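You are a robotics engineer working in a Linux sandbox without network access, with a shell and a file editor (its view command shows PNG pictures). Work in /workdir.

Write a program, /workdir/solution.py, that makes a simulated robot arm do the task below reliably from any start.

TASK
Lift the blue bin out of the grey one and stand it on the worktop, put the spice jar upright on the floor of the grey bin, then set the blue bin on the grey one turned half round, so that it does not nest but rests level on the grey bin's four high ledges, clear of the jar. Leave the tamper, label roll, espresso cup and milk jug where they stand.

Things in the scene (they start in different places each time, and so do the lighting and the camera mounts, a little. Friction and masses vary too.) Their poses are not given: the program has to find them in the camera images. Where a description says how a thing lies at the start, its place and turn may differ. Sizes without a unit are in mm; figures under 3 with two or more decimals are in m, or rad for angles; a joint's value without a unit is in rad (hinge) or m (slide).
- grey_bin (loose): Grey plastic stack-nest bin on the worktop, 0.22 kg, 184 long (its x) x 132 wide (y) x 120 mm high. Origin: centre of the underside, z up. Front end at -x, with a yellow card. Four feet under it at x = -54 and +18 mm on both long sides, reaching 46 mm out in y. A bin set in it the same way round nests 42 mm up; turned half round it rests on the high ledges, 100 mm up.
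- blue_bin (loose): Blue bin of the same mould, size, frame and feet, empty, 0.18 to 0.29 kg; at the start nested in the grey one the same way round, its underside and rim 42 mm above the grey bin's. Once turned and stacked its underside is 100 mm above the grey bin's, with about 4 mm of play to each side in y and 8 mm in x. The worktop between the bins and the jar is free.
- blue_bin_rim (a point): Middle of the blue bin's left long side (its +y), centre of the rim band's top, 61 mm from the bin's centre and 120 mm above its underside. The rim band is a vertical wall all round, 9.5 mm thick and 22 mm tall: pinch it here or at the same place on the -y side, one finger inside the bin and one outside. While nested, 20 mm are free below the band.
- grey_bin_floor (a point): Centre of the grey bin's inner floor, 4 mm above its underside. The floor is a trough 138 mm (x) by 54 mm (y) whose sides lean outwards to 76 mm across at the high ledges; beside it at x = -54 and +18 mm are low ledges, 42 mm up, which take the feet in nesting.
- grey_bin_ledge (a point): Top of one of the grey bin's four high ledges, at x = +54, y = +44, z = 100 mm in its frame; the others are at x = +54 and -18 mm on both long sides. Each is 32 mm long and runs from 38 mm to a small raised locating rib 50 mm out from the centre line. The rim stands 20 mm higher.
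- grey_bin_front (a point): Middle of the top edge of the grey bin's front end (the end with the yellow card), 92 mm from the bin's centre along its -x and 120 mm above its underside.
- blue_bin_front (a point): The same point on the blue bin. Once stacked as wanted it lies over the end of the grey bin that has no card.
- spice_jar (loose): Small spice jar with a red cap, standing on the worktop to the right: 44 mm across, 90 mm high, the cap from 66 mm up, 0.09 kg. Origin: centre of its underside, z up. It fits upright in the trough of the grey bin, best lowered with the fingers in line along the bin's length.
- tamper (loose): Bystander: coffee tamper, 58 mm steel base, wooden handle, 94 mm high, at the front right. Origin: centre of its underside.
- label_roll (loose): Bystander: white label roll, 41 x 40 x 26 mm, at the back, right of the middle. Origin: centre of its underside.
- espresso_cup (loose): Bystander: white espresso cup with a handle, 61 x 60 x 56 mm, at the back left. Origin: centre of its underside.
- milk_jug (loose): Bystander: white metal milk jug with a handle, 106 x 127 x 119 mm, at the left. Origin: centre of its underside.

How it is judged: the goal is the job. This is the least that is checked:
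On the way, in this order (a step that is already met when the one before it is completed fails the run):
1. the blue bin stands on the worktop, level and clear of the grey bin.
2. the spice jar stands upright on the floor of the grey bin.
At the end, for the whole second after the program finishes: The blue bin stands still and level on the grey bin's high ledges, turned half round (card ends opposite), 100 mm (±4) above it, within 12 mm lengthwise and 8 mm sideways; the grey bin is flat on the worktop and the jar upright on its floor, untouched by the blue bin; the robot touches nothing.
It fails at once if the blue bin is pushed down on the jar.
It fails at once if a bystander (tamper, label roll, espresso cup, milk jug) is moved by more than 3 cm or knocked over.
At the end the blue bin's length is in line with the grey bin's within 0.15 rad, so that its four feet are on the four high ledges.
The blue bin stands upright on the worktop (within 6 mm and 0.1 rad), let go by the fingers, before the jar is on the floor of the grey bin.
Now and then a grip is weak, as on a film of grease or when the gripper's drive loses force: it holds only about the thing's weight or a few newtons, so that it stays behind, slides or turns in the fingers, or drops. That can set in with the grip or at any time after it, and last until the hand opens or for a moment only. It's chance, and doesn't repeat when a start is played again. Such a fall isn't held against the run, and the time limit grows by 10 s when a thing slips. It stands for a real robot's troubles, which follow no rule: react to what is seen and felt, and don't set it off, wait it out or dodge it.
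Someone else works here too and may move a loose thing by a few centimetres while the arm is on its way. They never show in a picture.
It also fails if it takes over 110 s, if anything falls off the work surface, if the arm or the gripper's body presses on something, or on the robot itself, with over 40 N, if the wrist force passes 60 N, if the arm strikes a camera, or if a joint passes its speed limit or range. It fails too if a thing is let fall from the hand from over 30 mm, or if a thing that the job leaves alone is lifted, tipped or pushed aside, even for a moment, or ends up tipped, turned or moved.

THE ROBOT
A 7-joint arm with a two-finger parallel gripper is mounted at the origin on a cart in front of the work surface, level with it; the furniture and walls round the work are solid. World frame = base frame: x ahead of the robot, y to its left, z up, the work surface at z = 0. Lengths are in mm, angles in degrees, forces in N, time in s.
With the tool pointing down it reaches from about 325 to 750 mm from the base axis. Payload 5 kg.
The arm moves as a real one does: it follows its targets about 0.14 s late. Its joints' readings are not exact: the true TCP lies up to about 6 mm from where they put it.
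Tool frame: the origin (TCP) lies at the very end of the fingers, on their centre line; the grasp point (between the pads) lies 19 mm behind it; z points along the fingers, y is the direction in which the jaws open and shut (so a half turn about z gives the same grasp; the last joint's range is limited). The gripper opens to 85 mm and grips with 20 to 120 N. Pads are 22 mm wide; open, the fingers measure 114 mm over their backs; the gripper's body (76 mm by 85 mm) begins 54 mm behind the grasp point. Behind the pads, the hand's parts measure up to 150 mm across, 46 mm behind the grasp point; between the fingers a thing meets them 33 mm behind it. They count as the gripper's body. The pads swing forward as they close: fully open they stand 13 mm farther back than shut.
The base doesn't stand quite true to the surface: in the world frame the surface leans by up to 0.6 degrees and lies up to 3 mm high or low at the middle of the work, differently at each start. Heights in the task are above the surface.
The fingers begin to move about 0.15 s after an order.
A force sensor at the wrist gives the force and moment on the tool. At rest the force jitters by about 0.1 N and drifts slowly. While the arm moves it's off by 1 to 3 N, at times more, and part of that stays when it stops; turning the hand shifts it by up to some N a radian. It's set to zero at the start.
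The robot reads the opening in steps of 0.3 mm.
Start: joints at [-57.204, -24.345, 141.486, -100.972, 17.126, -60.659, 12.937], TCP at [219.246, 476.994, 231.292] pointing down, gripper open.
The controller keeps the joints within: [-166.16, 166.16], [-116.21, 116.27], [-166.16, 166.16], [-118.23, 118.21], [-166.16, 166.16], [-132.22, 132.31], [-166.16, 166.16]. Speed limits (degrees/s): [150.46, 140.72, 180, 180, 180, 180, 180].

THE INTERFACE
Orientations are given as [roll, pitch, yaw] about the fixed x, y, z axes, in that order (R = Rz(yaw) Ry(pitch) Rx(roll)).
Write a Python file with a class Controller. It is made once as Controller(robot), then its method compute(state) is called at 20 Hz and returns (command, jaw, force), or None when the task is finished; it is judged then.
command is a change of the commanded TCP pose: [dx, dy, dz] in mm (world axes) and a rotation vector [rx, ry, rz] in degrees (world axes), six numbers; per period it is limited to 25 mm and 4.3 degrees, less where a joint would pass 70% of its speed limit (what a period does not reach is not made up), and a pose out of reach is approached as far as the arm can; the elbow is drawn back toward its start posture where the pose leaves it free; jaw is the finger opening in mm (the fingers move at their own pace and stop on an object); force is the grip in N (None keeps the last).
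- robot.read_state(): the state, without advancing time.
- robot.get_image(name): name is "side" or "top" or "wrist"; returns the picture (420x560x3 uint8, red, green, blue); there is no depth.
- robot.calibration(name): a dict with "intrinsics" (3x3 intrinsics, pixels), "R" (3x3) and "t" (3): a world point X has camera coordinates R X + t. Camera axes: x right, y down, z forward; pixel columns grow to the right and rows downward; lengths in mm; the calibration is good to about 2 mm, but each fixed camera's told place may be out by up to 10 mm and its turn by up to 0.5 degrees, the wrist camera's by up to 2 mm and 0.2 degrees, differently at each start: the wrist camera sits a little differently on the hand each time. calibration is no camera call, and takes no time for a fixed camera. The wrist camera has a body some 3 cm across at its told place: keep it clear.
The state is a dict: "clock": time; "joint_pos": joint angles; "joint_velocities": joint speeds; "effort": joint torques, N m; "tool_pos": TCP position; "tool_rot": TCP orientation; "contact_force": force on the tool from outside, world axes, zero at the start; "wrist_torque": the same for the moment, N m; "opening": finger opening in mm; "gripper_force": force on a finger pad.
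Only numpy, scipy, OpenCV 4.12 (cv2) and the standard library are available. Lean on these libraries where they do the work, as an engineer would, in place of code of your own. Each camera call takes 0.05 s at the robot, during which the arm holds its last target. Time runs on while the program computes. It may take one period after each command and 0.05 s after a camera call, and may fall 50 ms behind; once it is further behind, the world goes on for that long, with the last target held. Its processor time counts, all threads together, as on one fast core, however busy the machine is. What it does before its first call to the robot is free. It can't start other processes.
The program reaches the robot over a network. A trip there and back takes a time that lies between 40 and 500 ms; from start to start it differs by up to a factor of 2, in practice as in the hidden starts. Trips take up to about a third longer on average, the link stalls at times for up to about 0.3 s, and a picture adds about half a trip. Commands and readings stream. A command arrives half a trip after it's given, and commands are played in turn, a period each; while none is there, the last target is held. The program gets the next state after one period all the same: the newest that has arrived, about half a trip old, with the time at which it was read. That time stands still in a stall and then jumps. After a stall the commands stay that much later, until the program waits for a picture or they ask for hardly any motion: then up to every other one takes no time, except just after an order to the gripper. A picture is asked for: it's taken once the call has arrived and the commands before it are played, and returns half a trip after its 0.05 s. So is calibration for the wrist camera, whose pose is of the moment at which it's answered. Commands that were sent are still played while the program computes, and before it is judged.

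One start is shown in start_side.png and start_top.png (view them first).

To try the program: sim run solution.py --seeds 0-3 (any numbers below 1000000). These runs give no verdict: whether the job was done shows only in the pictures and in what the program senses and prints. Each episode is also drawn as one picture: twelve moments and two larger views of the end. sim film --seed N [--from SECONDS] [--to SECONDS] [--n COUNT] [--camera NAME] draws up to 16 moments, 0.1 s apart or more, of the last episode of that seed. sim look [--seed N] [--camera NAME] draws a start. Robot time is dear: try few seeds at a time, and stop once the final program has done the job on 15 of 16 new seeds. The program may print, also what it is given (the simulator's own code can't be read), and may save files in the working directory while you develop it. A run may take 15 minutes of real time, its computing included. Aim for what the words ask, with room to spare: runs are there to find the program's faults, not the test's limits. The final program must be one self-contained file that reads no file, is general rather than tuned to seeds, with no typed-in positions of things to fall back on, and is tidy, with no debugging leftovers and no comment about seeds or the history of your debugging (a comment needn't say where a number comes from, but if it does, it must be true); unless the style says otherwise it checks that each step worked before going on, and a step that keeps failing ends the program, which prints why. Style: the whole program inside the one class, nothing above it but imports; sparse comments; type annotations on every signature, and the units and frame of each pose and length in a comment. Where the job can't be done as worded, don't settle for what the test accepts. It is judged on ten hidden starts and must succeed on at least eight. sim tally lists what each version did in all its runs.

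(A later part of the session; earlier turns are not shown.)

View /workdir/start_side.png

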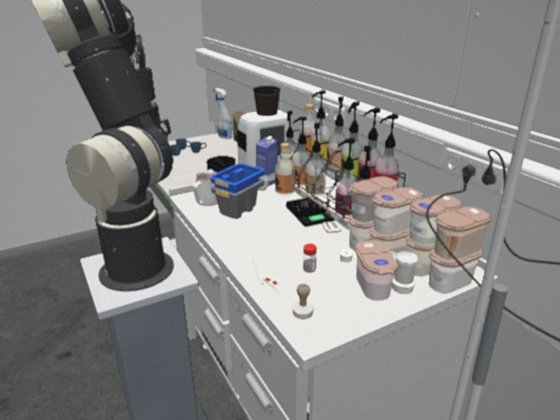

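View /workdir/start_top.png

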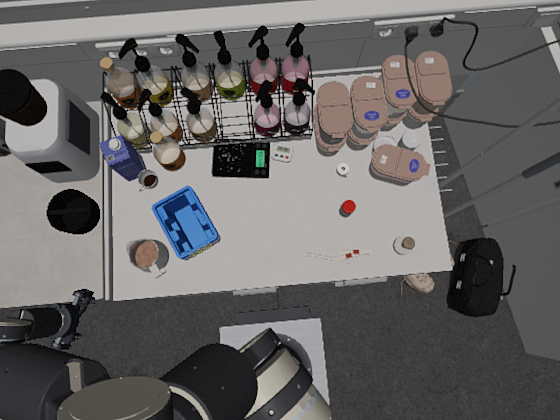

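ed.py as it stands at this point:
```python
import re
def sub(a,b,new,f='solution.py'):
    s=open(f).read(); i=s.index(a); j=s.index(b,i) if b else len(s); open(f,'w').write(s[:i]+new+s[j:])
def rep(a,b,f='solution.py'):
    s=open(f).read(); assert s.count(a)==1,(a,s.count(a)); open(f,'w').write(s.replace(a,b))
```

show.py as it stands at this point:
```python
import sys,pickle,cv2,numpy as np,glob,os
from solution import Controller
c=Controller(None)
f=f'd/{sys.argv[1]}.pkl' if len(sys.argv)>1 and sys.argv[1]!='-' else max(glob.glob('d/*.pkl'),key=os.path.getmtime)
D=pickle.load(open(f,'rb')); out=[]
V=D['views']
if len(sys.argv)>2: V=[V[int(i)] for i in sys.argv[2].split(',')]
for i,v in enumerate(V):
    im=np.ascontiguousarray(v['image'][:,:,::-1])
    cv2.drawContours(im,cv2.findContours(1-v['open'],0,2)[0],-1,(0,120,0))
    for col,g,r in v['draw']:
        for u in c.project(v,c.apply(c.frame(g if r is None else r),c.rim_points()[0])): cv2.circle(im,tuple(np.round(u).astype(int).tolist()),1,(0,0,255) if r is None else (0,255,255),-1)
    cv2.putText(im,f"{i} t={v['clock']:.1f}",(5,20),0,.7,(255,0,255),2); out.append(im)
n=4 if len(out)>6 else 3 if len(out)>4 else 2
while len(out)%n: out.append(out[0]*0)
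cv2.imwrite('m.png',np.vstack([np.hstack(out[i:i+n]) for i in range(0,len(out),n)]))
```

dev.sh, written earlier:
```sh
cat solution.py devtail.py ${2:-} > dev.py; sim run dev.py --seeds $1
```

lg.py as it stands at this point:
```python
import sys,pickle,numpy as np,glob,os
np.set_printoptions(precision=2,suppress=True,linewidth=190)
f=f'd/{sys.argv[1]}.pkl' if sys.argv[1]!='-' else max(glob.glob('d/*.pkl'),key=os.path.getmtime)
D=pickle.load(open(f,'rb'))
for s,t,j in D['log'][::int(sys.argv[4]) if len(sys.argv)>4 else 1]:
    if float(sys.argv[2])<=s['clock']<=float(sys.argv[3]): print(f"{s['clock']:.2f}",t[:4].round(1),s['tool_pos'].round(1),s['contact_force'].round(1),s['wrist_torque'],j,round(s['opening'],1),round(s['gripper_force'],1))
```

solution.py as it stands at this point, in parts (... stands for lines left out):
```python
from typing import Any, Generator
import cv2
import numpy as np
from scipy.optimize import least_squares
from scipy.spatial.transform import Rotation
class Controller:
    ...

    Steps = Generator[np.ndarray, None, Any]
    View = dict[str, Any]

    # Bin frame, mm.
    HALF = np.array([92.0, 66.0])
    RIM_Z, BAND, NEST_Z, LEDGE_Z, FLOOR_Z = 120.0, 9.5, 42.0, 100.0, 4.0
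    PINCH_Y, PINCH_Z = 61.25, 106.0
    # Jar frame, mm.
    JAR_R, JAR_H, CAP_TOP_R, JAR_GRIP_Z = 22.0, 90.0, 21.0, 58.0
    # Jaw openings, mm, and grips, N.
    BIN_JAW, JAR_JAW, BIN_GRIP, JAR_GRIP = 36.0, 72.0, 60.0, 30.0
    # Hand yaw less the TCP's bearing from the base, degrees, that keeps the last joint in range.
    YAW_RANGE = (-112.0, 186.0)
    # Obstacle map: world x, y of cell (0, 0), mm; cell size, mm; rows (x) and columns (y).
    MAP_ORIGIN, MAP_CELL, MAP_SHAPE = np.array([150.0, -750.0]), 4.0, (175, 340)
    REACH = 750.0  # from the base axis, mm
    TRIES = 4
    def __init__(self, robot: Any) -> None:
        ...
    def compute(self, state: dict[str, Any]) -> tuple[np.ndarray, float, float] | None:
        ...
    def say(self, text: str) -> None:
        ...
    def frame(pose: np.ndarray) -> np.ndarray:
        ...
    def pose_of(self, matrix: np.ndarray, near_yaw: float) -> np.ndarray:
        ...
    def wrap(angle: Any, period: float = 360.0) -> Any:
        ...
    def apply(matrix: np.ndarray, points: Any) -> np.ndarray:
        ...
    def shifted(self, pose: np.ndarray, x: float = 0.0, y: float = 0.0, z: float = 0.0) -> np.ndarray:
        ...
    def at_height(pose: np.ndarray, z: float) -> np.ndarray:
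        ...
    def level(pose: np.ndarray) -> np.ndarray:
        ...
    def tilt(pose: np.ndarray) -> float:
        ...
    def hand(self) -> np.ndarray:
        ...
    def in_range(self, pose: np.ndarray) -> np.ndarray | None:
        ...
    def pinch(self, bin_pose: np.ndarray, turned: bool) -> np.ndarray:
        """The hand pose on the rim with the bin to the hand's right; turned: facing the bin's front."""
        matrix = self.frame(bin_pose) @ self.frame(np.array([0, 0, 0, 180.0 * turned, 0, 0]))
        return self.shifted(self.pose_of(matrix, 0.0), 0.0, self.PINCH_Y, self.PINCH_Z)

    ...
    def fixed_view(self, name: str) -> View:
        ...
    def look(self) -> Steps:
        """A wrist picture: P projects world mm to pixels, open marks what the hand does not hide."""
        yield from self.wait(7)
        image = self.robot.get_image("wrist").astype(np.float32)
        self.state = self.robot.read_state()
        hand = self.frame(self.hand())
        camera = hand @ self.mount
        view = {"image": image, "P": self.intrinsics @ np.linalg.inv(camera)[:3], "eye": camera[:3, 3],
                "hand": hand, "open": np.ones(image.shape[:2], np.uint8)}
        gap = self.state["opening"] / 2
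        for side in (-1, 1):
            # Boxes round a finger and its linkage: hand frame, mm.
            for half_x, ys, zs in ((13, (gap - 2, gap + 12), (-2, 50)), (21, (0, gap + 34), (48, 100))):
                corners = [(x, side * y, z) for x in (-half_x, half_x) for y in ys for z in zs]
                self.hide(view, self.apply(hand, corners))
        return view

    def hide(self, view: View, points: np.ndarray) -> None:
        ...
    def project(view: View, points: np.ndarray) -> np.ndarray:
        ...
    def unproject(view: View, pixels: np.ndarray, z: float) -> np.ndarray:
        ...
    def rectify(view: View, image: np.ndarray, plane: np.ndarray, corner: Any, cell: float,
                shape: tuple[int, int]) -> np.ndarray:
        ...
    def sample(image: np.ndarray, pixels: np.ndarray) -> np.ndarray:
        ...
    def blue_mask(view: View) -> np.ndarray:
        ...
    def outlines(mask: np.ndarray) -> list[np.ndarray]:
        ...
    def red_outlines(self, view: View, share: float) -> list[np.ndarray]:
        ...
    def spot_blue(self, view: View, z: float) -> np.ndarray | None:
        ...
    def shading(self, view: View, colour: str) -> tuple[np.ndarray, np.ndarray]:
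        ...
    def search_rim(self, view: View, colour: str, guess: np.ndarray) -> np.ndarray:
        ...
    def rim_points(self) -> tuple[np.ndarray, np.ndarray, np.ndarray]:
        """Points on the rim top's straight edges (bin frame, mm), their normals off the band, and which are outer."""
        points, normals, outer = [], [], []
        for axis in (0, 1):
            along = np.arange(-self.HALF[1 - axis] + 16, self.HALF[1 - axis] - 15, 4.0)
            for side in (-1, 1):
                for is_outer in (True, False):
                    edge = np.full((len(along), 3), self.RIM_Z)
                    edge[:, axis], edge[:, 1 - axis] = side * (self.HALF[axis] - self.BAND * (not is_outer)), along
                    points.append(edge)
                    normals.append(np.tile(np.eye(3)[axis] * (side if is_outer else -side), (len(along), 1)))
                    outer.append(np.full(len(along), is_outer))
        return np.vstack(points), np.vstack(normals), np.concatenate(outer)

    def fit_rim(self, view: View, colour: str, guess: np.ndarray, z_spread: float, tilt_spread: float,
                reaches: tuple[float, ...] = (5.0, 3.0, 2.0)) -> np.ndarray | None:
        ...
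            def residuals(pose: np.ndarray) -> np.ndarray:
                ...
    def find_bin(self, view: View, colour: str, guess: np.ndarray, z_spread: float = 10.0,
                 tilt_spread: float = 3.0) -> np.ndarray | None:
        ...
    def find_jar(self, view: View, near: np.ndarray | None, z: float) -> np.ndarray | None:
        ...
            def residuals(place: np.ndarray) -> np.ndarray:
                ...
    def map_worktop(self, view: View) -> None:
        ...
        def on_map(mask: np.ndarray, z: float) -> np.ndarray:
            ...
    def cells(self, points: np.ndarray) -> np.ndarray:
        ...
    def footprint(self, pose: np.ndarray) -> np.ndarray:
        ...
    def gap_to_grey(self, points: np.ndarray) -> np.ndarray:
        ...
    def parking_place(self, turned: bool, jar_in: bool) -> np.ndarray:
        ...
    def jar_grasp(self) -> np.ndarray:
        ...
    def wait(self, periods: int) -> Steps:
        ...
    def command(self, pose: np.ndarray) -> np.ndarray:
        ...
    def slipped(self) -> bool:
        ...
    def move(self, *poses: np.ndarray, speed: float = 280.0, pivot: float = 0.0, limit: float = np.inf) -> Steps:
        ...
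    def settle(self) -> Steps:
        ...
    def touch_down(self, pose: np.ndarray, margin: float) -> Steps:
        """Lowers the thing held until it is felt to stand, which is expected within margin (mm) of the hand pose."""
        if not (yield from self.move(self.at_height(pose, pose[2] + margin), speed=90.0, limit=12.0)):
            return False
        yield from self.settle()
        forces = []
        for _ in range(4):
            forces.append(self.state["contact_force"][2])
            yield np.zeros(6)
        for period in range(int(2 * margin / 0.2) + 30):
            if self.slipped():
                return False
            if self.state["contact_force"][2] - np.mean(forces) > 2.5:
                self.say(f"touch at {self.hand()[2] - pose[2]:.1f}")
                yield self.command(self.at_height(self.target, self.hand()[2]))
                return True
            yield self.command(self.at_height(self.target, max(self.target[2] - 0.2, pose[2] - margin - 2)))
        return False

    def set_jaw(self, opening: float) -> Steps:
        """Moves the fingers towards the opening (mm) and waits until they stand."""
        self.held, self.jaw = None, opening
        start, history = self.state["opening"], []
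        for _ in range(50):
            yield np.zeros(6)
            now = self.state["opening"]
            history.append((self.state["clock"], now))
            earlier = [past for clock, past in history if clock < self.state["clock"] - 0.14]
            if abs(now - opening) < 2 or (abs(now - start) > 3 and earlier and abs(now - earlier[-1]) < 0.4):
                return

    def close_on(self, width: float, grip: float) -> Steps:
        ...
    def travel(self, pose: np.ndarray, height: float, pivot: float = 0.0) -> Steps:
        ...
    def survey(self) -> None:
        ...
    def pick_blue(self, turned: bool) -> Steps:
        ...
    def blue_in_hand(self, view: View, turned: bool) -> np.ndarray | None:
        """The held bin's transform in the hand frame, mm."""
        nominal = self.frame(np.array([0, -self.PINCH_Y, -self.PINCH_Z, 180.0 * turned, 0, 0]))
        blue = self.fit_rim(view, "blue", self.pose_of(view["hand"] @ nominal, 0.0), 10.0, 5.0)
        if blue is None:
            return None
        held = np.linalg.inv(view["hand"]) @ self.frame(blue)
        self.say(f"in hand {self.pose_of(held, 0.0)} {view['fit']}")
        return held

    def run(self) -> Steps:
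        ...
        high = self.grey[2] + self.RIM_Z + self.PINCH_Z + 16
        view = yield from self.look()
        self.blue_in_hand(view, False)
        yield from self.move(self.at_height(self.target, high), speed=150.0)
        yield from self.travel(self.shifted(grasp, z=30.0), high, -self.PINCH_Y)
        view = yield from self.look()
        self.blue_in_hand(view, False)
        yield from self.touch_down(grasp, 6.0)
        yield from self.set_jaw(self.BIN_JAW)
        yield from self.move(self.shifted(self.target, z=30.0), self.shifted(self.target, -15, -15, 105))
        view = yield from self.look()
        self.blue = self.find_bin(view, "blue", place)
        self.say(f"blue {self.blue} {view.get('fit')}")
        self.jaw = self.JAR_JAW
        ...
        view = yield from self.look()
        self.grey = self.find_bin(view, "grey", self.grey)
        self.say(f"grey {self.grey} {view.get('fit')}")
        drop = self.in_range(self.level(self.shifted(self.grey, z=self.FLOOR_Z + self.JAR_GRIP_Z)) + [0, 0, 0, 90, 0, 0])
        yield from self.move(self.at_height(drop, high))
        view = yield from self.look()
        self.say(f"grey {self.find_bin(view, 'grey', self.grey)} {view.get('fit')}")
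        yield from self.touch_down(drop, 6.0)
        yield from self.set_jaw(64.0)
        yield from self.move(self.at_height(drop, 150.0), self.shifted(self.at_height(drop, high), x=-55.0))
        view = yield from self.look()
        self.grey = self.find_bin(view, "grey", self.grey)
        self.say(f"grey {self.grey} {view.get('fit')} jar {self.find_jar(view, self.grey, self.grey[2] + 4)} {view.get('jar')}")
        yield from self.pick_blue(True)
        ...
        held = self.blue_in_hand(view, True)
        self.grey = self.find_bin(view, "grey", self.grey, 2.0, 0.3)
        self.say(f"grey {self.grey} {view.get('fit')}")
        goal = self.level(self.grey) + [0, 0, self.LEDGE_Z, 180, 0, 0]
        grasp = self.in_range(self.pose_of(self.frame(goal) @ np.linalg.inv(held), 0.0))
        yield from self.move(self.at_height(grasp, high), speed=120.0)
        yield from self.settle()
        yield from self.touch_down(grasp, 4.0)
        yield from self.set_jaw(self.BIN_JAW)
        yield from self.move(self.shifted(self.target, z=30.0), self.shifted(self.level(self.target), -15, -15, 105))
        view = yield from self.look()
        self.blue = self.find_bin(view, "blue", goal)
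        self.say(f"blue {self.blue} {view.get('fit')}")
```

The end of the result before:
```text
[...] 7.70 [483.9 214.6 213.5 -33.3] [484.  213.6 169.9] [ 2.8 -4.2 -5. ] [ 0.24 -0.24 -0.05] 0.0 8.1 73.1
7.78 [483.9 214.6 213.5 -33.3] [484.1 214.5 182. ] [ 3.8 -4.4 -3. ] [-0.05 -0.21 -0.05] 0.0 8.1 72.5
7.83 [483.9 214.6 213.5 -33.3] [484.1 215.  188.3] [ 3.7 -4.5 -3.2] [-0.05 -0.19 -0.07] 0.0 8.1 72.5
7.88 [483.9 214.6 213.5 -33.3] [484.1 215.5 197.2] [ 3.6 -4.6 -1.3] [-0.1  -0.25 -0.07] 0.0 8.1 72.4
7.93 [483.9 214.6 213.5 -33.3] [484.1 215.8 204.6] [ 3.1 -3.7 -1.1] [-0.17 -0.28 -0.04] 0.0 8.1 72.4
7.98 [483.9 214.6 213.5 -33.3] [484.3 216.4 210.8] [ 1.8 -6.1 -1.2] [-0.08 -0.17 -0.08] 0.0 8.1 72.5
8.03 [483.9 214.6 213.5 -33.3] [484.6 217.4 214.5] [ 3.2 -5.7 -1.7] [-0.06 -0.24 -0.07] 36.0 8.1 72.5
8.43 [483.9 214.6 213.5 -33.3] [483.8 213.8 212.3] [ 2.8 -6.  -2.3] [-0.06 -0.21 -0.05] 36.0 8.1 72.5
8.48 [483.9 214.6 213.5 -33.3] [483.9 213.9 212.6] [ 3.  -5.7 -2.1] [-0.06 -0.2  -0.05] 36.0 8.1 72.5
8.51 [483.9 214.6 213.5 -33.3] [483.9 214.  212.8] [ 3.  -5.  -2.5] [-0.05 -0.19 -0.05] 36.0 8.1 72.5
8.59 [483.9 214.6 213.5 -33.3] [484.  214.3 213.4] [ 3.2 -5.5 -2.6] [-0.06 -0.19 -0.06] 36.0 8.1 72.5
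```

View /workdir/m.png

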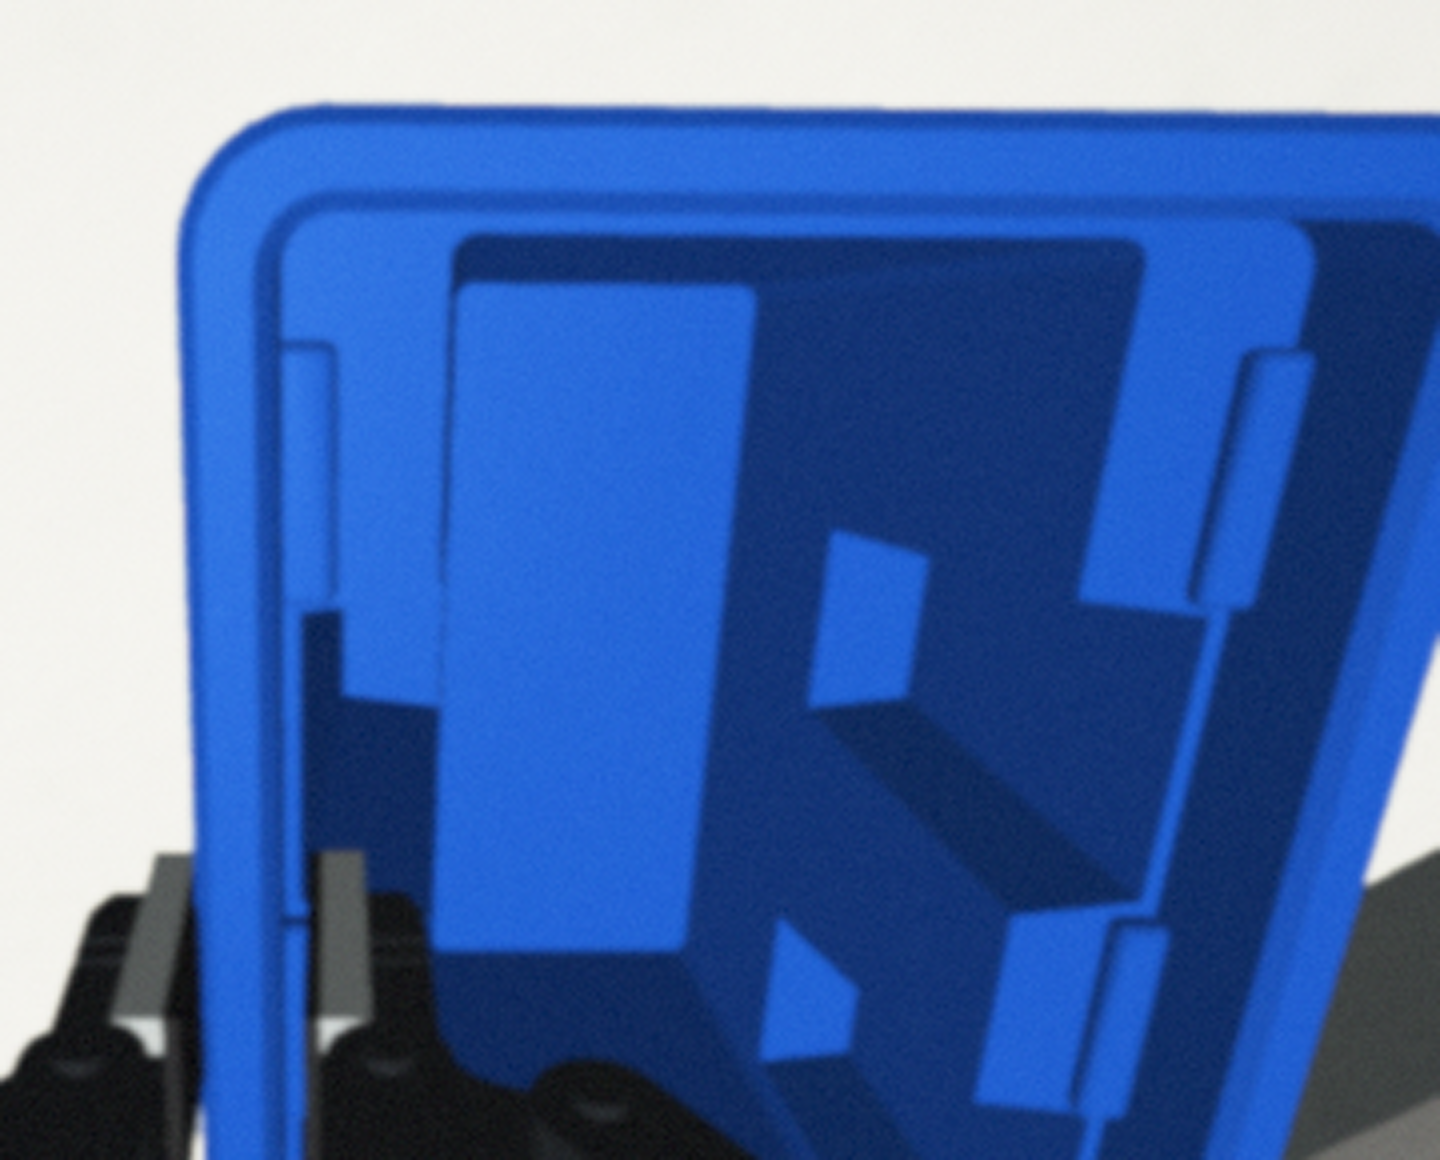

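```bash
cd /workdir; python3 - <<'E'
from ed import *
rep("    PINCH_Y, PINCH_Z = 61.25, 106.0\n","    EDGE_Z = 118.5  # foot of the rim's chamfer\n    PINCH_X, PINCH_Y, PINCH_Z = 13.0, 61.25, 104.5  # between the ribs, where the inner finger can go deepest\n")
rep("edge = np.full((len(along), 3), self.RIM_Z)","edge = np.full((len(along), 3), self.EDGE_Z)")
rep("matrix = self.frame(bin_pose) @ self.frame(np.array([0, 0, 0, 180.0 * turned, 0, 0]))","matrix = self.frame(bin_pose) @ self.frame(np.array([self.PINCH_X, 0, 0, 180.0 * turned, 0, 0]))")
rep("nominal = self.frame(np.array([0, -self.PINCH_Y, -self.PINCH_Z, 180.0 * turned, 0, 0]))","nominal = np.linalg.inv(self.frame(self.pinch(np.zeros(6), turned)))")
rep("36.0, 72.0, 60.0, 30.0","36.0, 72.0, 80.0, 30.0")
E
bash dev.sh 0; python3 show.py
```

View /workdir/m.png

```text
seed 0: stopped at 39.49 s: the force at the wrist passed 60 N (39.49 s)
  peaks (forces smoothed over 0.04 s; joint_speed as a share of its limit): {'wrist_N': 63.4, 'joint_speed': 0.63}
  printed:
    tag 21788057_180
      0.1 s  [455.6 157.4  42.  -34.3   0.    0. ] [ 541.6 -217.7    0.     0.     0.     0. ]
      3.0 s  blue [452.2 161.9  43.9 -33.2  -0.2  -0.3] (202, 181, 156, 41)
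      4.2 s  blue [452.  162.   43.8 -33.2  -0.2  -0.2] (173, 159, 125, 27)
      6.4 s  closed 7.5 79.7
      6.4 s  park [436.  -48.    1.8 -30.    0.    0. ]
      7.1 s  in hand [ -13.6  -64.  -103.9   -0.4   -1.6    0.5] (133, 129, 101, 33)
     10.3 s  in hand [ -13.2  -64.3 -104.4   -0.2   -1.7    0.3] (134, 131, 106, 36)
     14.0 s  touch at -1.2
     16.1 s  blue [436.3 -48.5   1.  -30.1  -0.4  -0.1] (204, 190, 150, 27)
     18.1 s  jar [ 543.  -215.9   -3.8    0.     0.     0. ] (np.float64(0.35), array([40.1, 40.8]))
     19.4 s  jar [ 543.  -214.3   -2.3    0.     0.     0. ] (np.float64(0.24), array([40.6, 41.3]))
     21.6 s  closed 41.6 28.7
     24.7 s  grey [451.7 164.2   5.5 -33.3   0.4  -0.3] (260, 238, 203, 104)
     25.9 s  grey [453.1 165.9   5.2 -33.3   0.3  -0.5] (202, 189, 184, 103)
     32.3 s  touch at 1.4
     34.8 s  grey [451.9 166.4   5.6 -33.4   1.5  -0.1] (260, 238, 222, 104) jar [454.5 167.5   7.3   0.    0.    0. ] (np.float64(0.32), array([41.3, 40. ]))
     37.4 s  blue [440.2 -44.8   3.3 -30.2   0.7  -0.8] (243, 243, 243, 87)
     38.7 s  blue [438.8 -47.    2.  -30.1   0.6  -0.8] (191, 191, 189, 50)
seed 0 drawn, picture: /workdir/pics/film_3_0.png
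1 run
```

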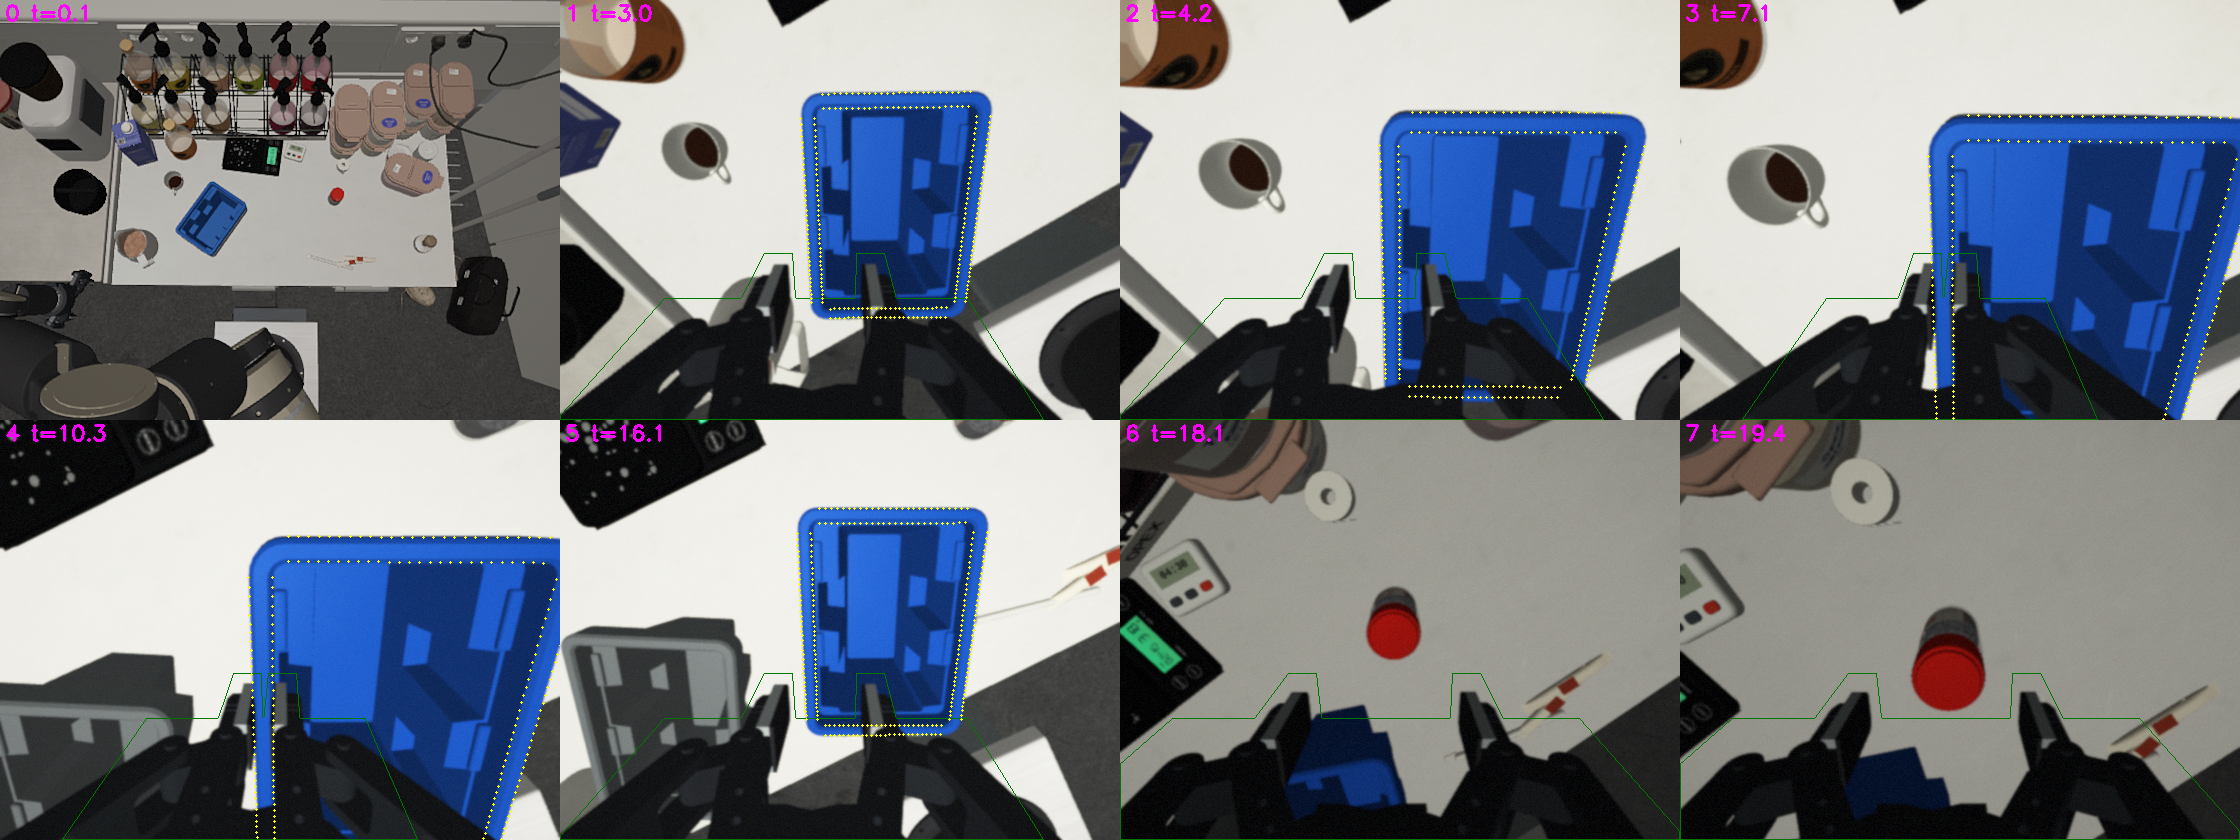

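```bash
cd /workdir; cat > devtail.py <<'E'


import pickle, os, time
np.set_printoptions(precision=1, suppress=True, linewidth=170)
Base = Controller
class Controller(Base):
    def __init__(s, robot):
        super().__init__(robot); s.views=[]; s.f=None
    def keep(s,v):
        v['clock']=s.state['clock']; v['state']=s.state; v['poses']=(s.blue.copy(),s.grey.copy(),s.jar.copy()); v['draw']=[]; s.views.append(v); return v
    def fixed_view(s,n): return s.keep(super().fixed_view(n))
    def look(s,*a,**k):
        v=yield from super().look(*a,**k); return s.keep(v)
    def fit_rim(s,v,c,g,*a,**k):
        r=super().fit_rim(v,c,g,*a,**k); v['draw'].append((c,g,r)); return r
    def compute(s,st):
        if s.f is None: tag=str(int(time.time()*100)%10**7)+'_'+str(np.random.default_rng().integers(100)); print('tag',tag); s.f=open(f'd/{tag}.pkl','wb')
        try: r=super().compute(st)
        except Exception:
            import traceback; print(traceback.format_exc()); r=None
        pickle.dump(('log',(st,s.target.copy(),s.jaw)),s.f)
        for v in s.views: pickle.dump(('views',{**v,'image':v['image'].astype('u1')}),s.f)
        s.views=[]; s.f.flush()
        return r
E
cat > ld.py <<'E'
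import pickle,glob,os
def load(tag):
    f=open(f'd/{tag}.pkl' if tag!='-' else max(glob.glob('d/*.pkl'),key=os.path.getmtime),'rb'); D={'log':[],'views':[]}
    while True:
        try: k,v=pickle.load(f)
        except Exception: return D
        D[k].append(v)
E
python3 lg.py - 11 15 2
sed -i "s/^f=f'd.*/from ld import load/; s/^D=pickle.load(open(f,'rb'))/D=load(sys.argv[1] if len(sys.argv)>1 else '-')/" lg.py show.py
sim film --seed 0 --from 37 --to 39.5 --n 6 --camera wrist
```

```text
11.08 [477.9  -1.5 112.3 -30. ] [477.1  -2.7 114.4] [ 3.1 -5.9 -3.7] [-0.08 -0.21 -0.06] 0.0 7.5 79.4
11.18 [477.9  -1.5 112.3 -30. ] [477.   -3.  112.2] [ 2.4 -5.3 -3.2] [-0.07 -0.23 -0.07] 0.0 7.5 79.4
11.28 [477.9  -1.5 112.3 -30. ] [477.5  -2.3 112.1] [ 2.6 -5.4 -2.4] [-0.09 -0.21 -0.06] 0.0 7.5 79.4
11.38 [477.9  -1.5 112.3 -30. ] [478.   -1.4 112.8] [ 2.8 -5.6 -2.7] [-0.07 -0.24 -0.05] 0.0 7.5 79.4
11.48 [477.9  -1.5 112.3 -30. ] [478.1  -0.9 113.1] [ 3.1 -5.2 -2.9] [-0.08 -0.23 -0.05] 0.0 7.5 79.4
11.59 [477.9  -1.5 112.3 -30. ] [478.1  -0.6 113. ] [ 3.1 -5.1 -2.4] [-0.07 -0.23 -0.06] 0.0 7.5 79.4
11.69 [477.9  -1.5 112.3 -30. ] [478.   -0.8 112.8] [ 2.9 -5.5 -2.3] [-0.07 -0.22 -0.06] 0.0 7.5 79.4
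11.79 [477.9  -1.5 112.3 -30. ] [477.9  -1.1 112.6] [ 3.3 -5.3 -2.9] [-0.07 -0.24 -0.05] 0.0 7.5 79.4
11.88 [477.9  -1.5 111.9 -30. ] [477.9  -1.2 112.5] [ 3.1 -5.5 -2.8] [-0.06 -0.22 -0.06] 0.0 7.5 79.4
11.99 [477.9  -1.5 111.5 -30. ] [477.9  -1.2 112.5] [ 3.4 -5.2 -2.5] [-0.06 -0.23 -0.06] 0.0 7.5 79.4
12.07 [477.9  -1.5 111.1 -30. ] [477.9  -1.3 112.5] [ 3.5 -5.5 -2.7] [-0.06 -0.24 -0.07] 0.0 7.5 79.4
12.18 [477.9  -1.5 110.7 -30. ] [477.9  -1.2 112.5] [ 3.4 -5.4 -2.7] [-0.07 -0.22 -0.06] 0.0 7.5 79.4
12.28 [477.9  -1.5 110.3 -30. ] [477.7  -1.2 112.2] [ 3.2 -5.2 -2.7] [-0.08 -0.23 -0.06] 0.0 7.5 79.4
12.38 [477.9  -1.5 109.9 -30. ] [477.9  -1.1 111.8] [ 3.1 -4.8 -2.6] [-0.06 -0.23 -0.05] 0.0 7.5 79.4
12.48 [477.9  -1.5 109.5 -30. ] [477.9  -1.1 111.4] [ 3.2 -4.9 -2.3] [-0.07 -0.24 -0.06] 0.0 7.5 79.4
12.58 [477.9  -1.5 109.1 -30. ] [477.9  -1.  111. ] [ 3.4 -5.  -2.5] [-0.07 -0.25 -0.06] 0.0 7.5 79.4
12.68 [477.9  -1.5 108.7 -30. ] [478.   -1.  110.6] [ 3.2 -5.2 -2.6] [-0.05 -0.22 -0.06] 0.0 7.5 79.4
12.80 [477.9  -1.5 108.3 -30. ] [478.   -1.1 110.1] [ 3.2 -4.9 -2.4] [-0.07 -0.24 -0.06] 0.0 7.5 79.4
12.89 [477.9  -1.5 107.9 -30. ] [478.1  -1.2 109.8] [ 3.2 -5.3 -2.5] [-0.06 -0.23 -0.06] 0.0 7.5 79.4
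12.96 [477.9  -1.5 107.5 -30. ] [478.1  -1.1 109.5] [ 3.5 -5.3 -2.2] [-0.07 -0.24 -0.06] 0.0 7.5 79.4
13.09 [477.9  -1.5 107.1 -30. ] [478.1  -1.1 109. ] [ 3.5 -5.1 -2.5] [-0.07 -0.23 -0.05] 0.0 7.5 79.4
13.19 [477.9  -1.5 106.7 -30. ] [478.1  -1.1 108.6] [ 3.6 -5.  -2.4] [-0.07 -0.24 -0.06] 0.0 7.5 79.4
13.29 [477.9  -1.5 106.3 -30. ] [478.   -1.1 108.1] [ 3.3 -5.3 -2.6] [-0.07 -0.22 -0.06] 0.0 7.5 79.4
13.39 [477.9  -1.5 105.9 -30. ] [478.   -1.2 107.7] [ 3.5 -5.4 -2.4] [-0.08 -0.23 -0.05] 0.0 7.5 79.4
13.48 [477.9  -1.5 105.5 -30. ] [478.   -1.2 107.4] [ 2.8 -5.  -2.5] [-0.06 -0.22 -0.07] 0.0 7.5 79.4
13.58 [477.9  -1.5 105.1 -30. ] [477.9  -1.2 107. ] [ 3.1 -5.2 -2.4] [-0.05 -0.23 -0.06] 0.0 7.5 79.4
13.69 [477.9  -1.5 104.7 -30. ] [477.9  -1.2 106.5] [ 3.3 -5.  -2.3] [-0.08 -0.21 -0.04] 0.0 7.5 79.4
13.79 [477.9  -1.5 104.3 -30. ] [477.9  -1.2 106.1] [ 3.  -5.6 -2.4] [-0.06 -0.24 -0.06] 0.0 7.5 79.4
13.89 [477.9  -1.5 103.9 -30. ] [477.9  -1.2 105.7] [ 3.2 -5.2 -2.6] [-0.06 -0.24 -0.06] 0.0 7.5 79.4
13.97 [477.9  -1.5 103.5 -30. ] [477.9  -1.2 105.4] [ 2.7 -5.2 -1.7] [-0.07 -0.23 -0.06] 0.0 7.5 79.4
14.07 [477.9  -1.5 105.1 -30. ] [478.   -1.1 105. ] [ 2.6  0.  22.6] [ 0.76 -0.09 -0.07] 36.0 7.5 83.0
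14.20 [477.9  -1.5 105.1 -30. ] [478.3  -0.9 104.9] [ 1.5  3.4 42.2] [ 1.24  0.27 -0.08] 36.0 7.5 85.8
14.29 [477.9  -1.5 105.1 -30. ] [478.6  -0.6 104.8] [ 0.5  5.5 55.1] [ 1.52  0.57 -0.09] 36.0 7.5 87.7
14.38 [477.9  -1.5 105.1 -30. ] [478.7  -0.6 104.8] [-0.2  3.3 43.9] [ 1.22  0.67 -0.08] 36.0 7.5 86.2
14.47 [477.9  -1.5 105.1 -30. ] [478.4  -0.9 105. ] [ 3.1 -5.4  0.1] [-0.2  -0.09 -0.06] 36.0 10.0 0.0
14.59 [477.9  -1.5 105.1 -30. ] [478.1  -1.2 105. ] [ 3.2 -5.1 -0.1] [-0.19 -0.11 -0.06] 36.0 27.1 0.0
14.69 [477.9  -1.5 109.4 -30. ] [477.9  -1.4 105.1] [ 3.1 -5.3 -0. ] [-0.17 -0.12 -0.07] 36.0 36.0 0.0
14.80 [477.4  -1.6 119.8 -30. ] [477.9  -1.3 105.2] [ 3.1 -5.4 -0.1] [-0.19 -0.11 -0.06] 36.0 36.0 0.0
14.89 [475.   -2.2 137.3 -30. ] [477.9  -1.2 105.2] [ 3.1 -5.4  0.1] [-0.18 -0.14 -0.06] 36.0 36.0 0.0
14.97 [470.6  -3.4 160.5 -30. ] [477.5  -1.5 105.6] [ 3.  -4.9 -0.4] [-0.17 -0.12 -0.06] 36.0 36.0 0.0
picture: /workdir/pics/part_0_0.png
```

View /workdir/pics/part_0_0.png

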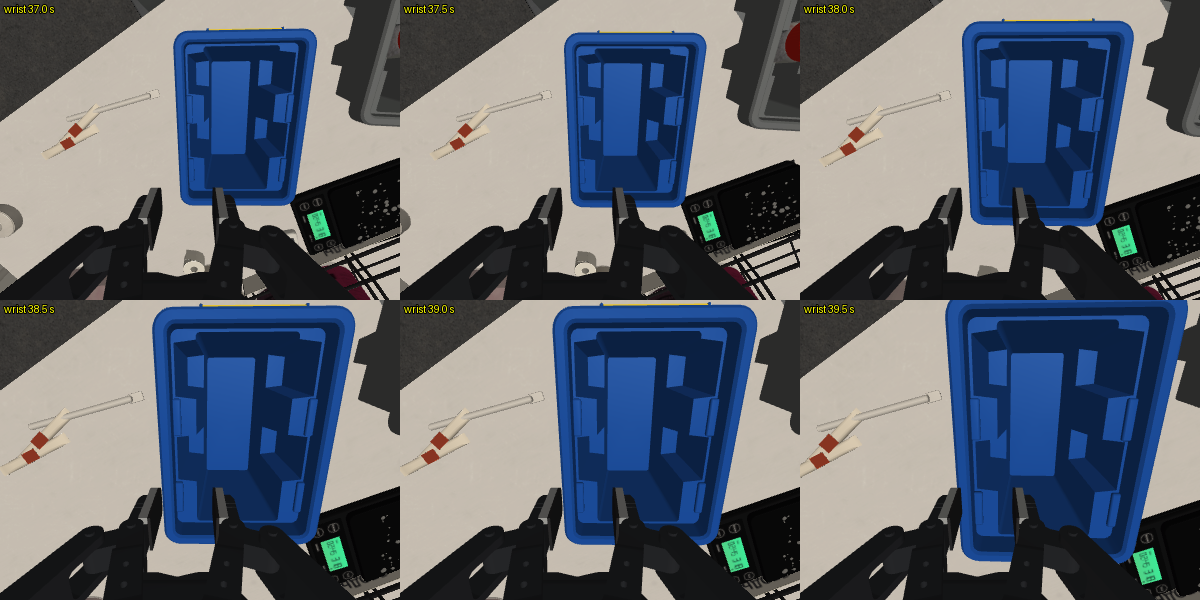

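```bash
cd /workdir; python3 - <<'E'
from ed import *
rep('''        hand = self.frame(self.hand())
        camera''','''        if np.abs(self.hand() - self.target).max() > 2.0:
            self.say(f"off {self.hand() - self.target}")
            self.target = self.hand()
        hand = self.frame(self.hand())
        camera''')
sub("        forces = []\n","    def set_jaw",'''        readings = []
        for _ in range(3):
            readings.append((self.state["contact_force"][2], self.hand()[2] - self.target[2]))
            yield np.zeros(6)
        force, offset = np.mean(readings, axis=0)
        for _ in range(200):
            z = self.hand()[2] - offset
            if self.slipped() or z < pose[2] - margin - 3:
                break
            if self.state["contact_force"][2] - force > 2.0:
                self.say(f"touch at {z - pose[2]:.1f}")
                yield self.command(self.at_height(self.target, z))
                return True
            # Contact is stiff and readings are late, so the target never leads the reading by much.
            yield self.command(self.at_height(self.target, max(self.target[2] - 0.2, z - 0.7)))
        return False

''')
rep("touch_down(grasp, 6.0)","touch_down(grasp, 4.0)");rep("touch_down(drop, 6.0)","touch_down(drop, 5.0)")
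E
bash dev.sh 0; python3 show.py - 8,9,10,11,12,13,14
```

View /workdir/m.png

```text
seed 0: ran (62.91 s)
  peaks (forces smoothed over 0.04 s; joint_speed as a share of its limit): {'wrist_N': 38.1, 'joint_speed': 0.63}
  printed:
    tag 1798555_5
      0.1 s  [455.6 157.4  42.  -34.3   0.    0. ] [ 541.6 -217.7    0.     0.     0.     0. ]
      3.0 s  off [-0.8  2.8  1.1  0.3  0.2 -0. ]
      3.0 s  blue [452.2 161.9  43.9 -33.2  -0.2  -0.3] (202, 181, 156, 41)
      4.2 s  blue [452.2 162.   43.9 -33.2  -0.2  -0.2] (169, 153, 130, 35)
      7.7 s  closed 7.5 79.8
      7.7 s  park [436.  -48.    1.9 -30.    0.    0. ]
      8.4 s  in hand [ -13.8  -64.  -103.8   -0.4   -1.7    0.5] (132, 130, 101, 33)
     11.6 s  in hand [ -13.4  -64.3 -104.4   -0.3   -1.7    0.2] (135, 132, 105, 35)
     15.1 s  touch at -2.0
     17.2 s  off [-0.4 -2.3 -1.  -0.2 -0.4  0.1]
     17.2 s  blue [435.6 -50.4   0.9 -30.1  -0.4  -0.2] (204, 190, 151, 27)
     19.1 s  off [ 1.5  4.8  2.3  0.4  0.5 -0.4]
     19.1 s  jar [ 542.8 -215.7   -4.7    0.     0.     0. ] (np.float64(0.43), array([39.4, 40.8]))
     20.5 s  off [ 0.1 -2.1  0.8 -0.2 -0.  -0.1]
     20.5 s  jar [ 542.1 -214.8   -3.6    0.     0.     0. ] (np.float64(0.34), array([40.1, 40.8]))
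     24.3 s  closed 41.9 29.3
     27.4 s  off [ 6.9  1.5  3.2 -0.2  0.1  0.2]
     27.4 s  grey [451.1 165.    5.  -33.2   0.5  -0.2] (260, 225, 203, 104)
     28.7 s  grey [452.6 164.2   4.  -33.4  -0.1  -0.5] (220, 196, 193, 103)
     40.9 s  touch at -6.8
     43.1 s  grey [452.4 163.3   4.2 -33.4   0.8  -0.3] (260, 234, 221, 104) jar [451.8 165.    6.4   0.    0.    0. ] (np.float64(0.21), array([40.8, 40.8]))
     45.7 s  off [ 2.1  4.3 -0.5  0.2  0.5 -0.3]
     45.7 s  blue [441.5 -39.6   5.1 -29.9   1.2  -1. ] (243, 243, 243, 87)
     47.0 s  off [19.3 -3.5  4.8 -0.2 -0.2  1.1]
     47.0 s  blue [438.6 -46.9   2.4 -30.1   1.   -1. ] (192, 192, 190, 50)
     48.7 s  off [-2.7 -1.6 -1.  -0.2  0.   0.2]
     48.7 s  blue [439.2 -46.    2.3 -29.9   0.6  -0.8] (244, 242, 242, 86)
     49.9 s  off [22.5 -0.2  6.7  0.1  0.3  0.8]
     49.9 s  blue [438.3 -47.7   2.1 -30.1   0.6  -0.8] (192, 192, 190, 50)
     56.6 s  closed 7.3 80.6
     61.5 s  off [21.7 -3.4  2.8 -0.1 -0.2 -1.3]
     61.5 s  grey None (74, 74, 74, 2)
    Traceback (most recent call last):
      File "/workdir/dev.py", line 684, in compute
        try: r=super().compute(st)
               ~~~~~~~~~~~~~~~^^^^
      File "/workdir/dev.py", line 52, in compute
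        return next(self.steps), self.jaw, self.grip
               ~~~~^^^^^^^^^^^^
      File "/workdir/dev.py", line 657, in run
        goal = self.level(self.grey) + [0, 0, self.LEDGE_Z, 180, 0, 0]
               ~~~~~~~~~~^^^^^^^^^^^
      File "/workdir/dev.py", line 102, in level
        return np.r_[pose[:4], 0.0, 0.0]
                     ~~~~^^^^
    TypeError: 'NoneType' object is not subscriptable
seed 0 drawn, picture: /workdir/pics/film_4_0.png
1 run
```

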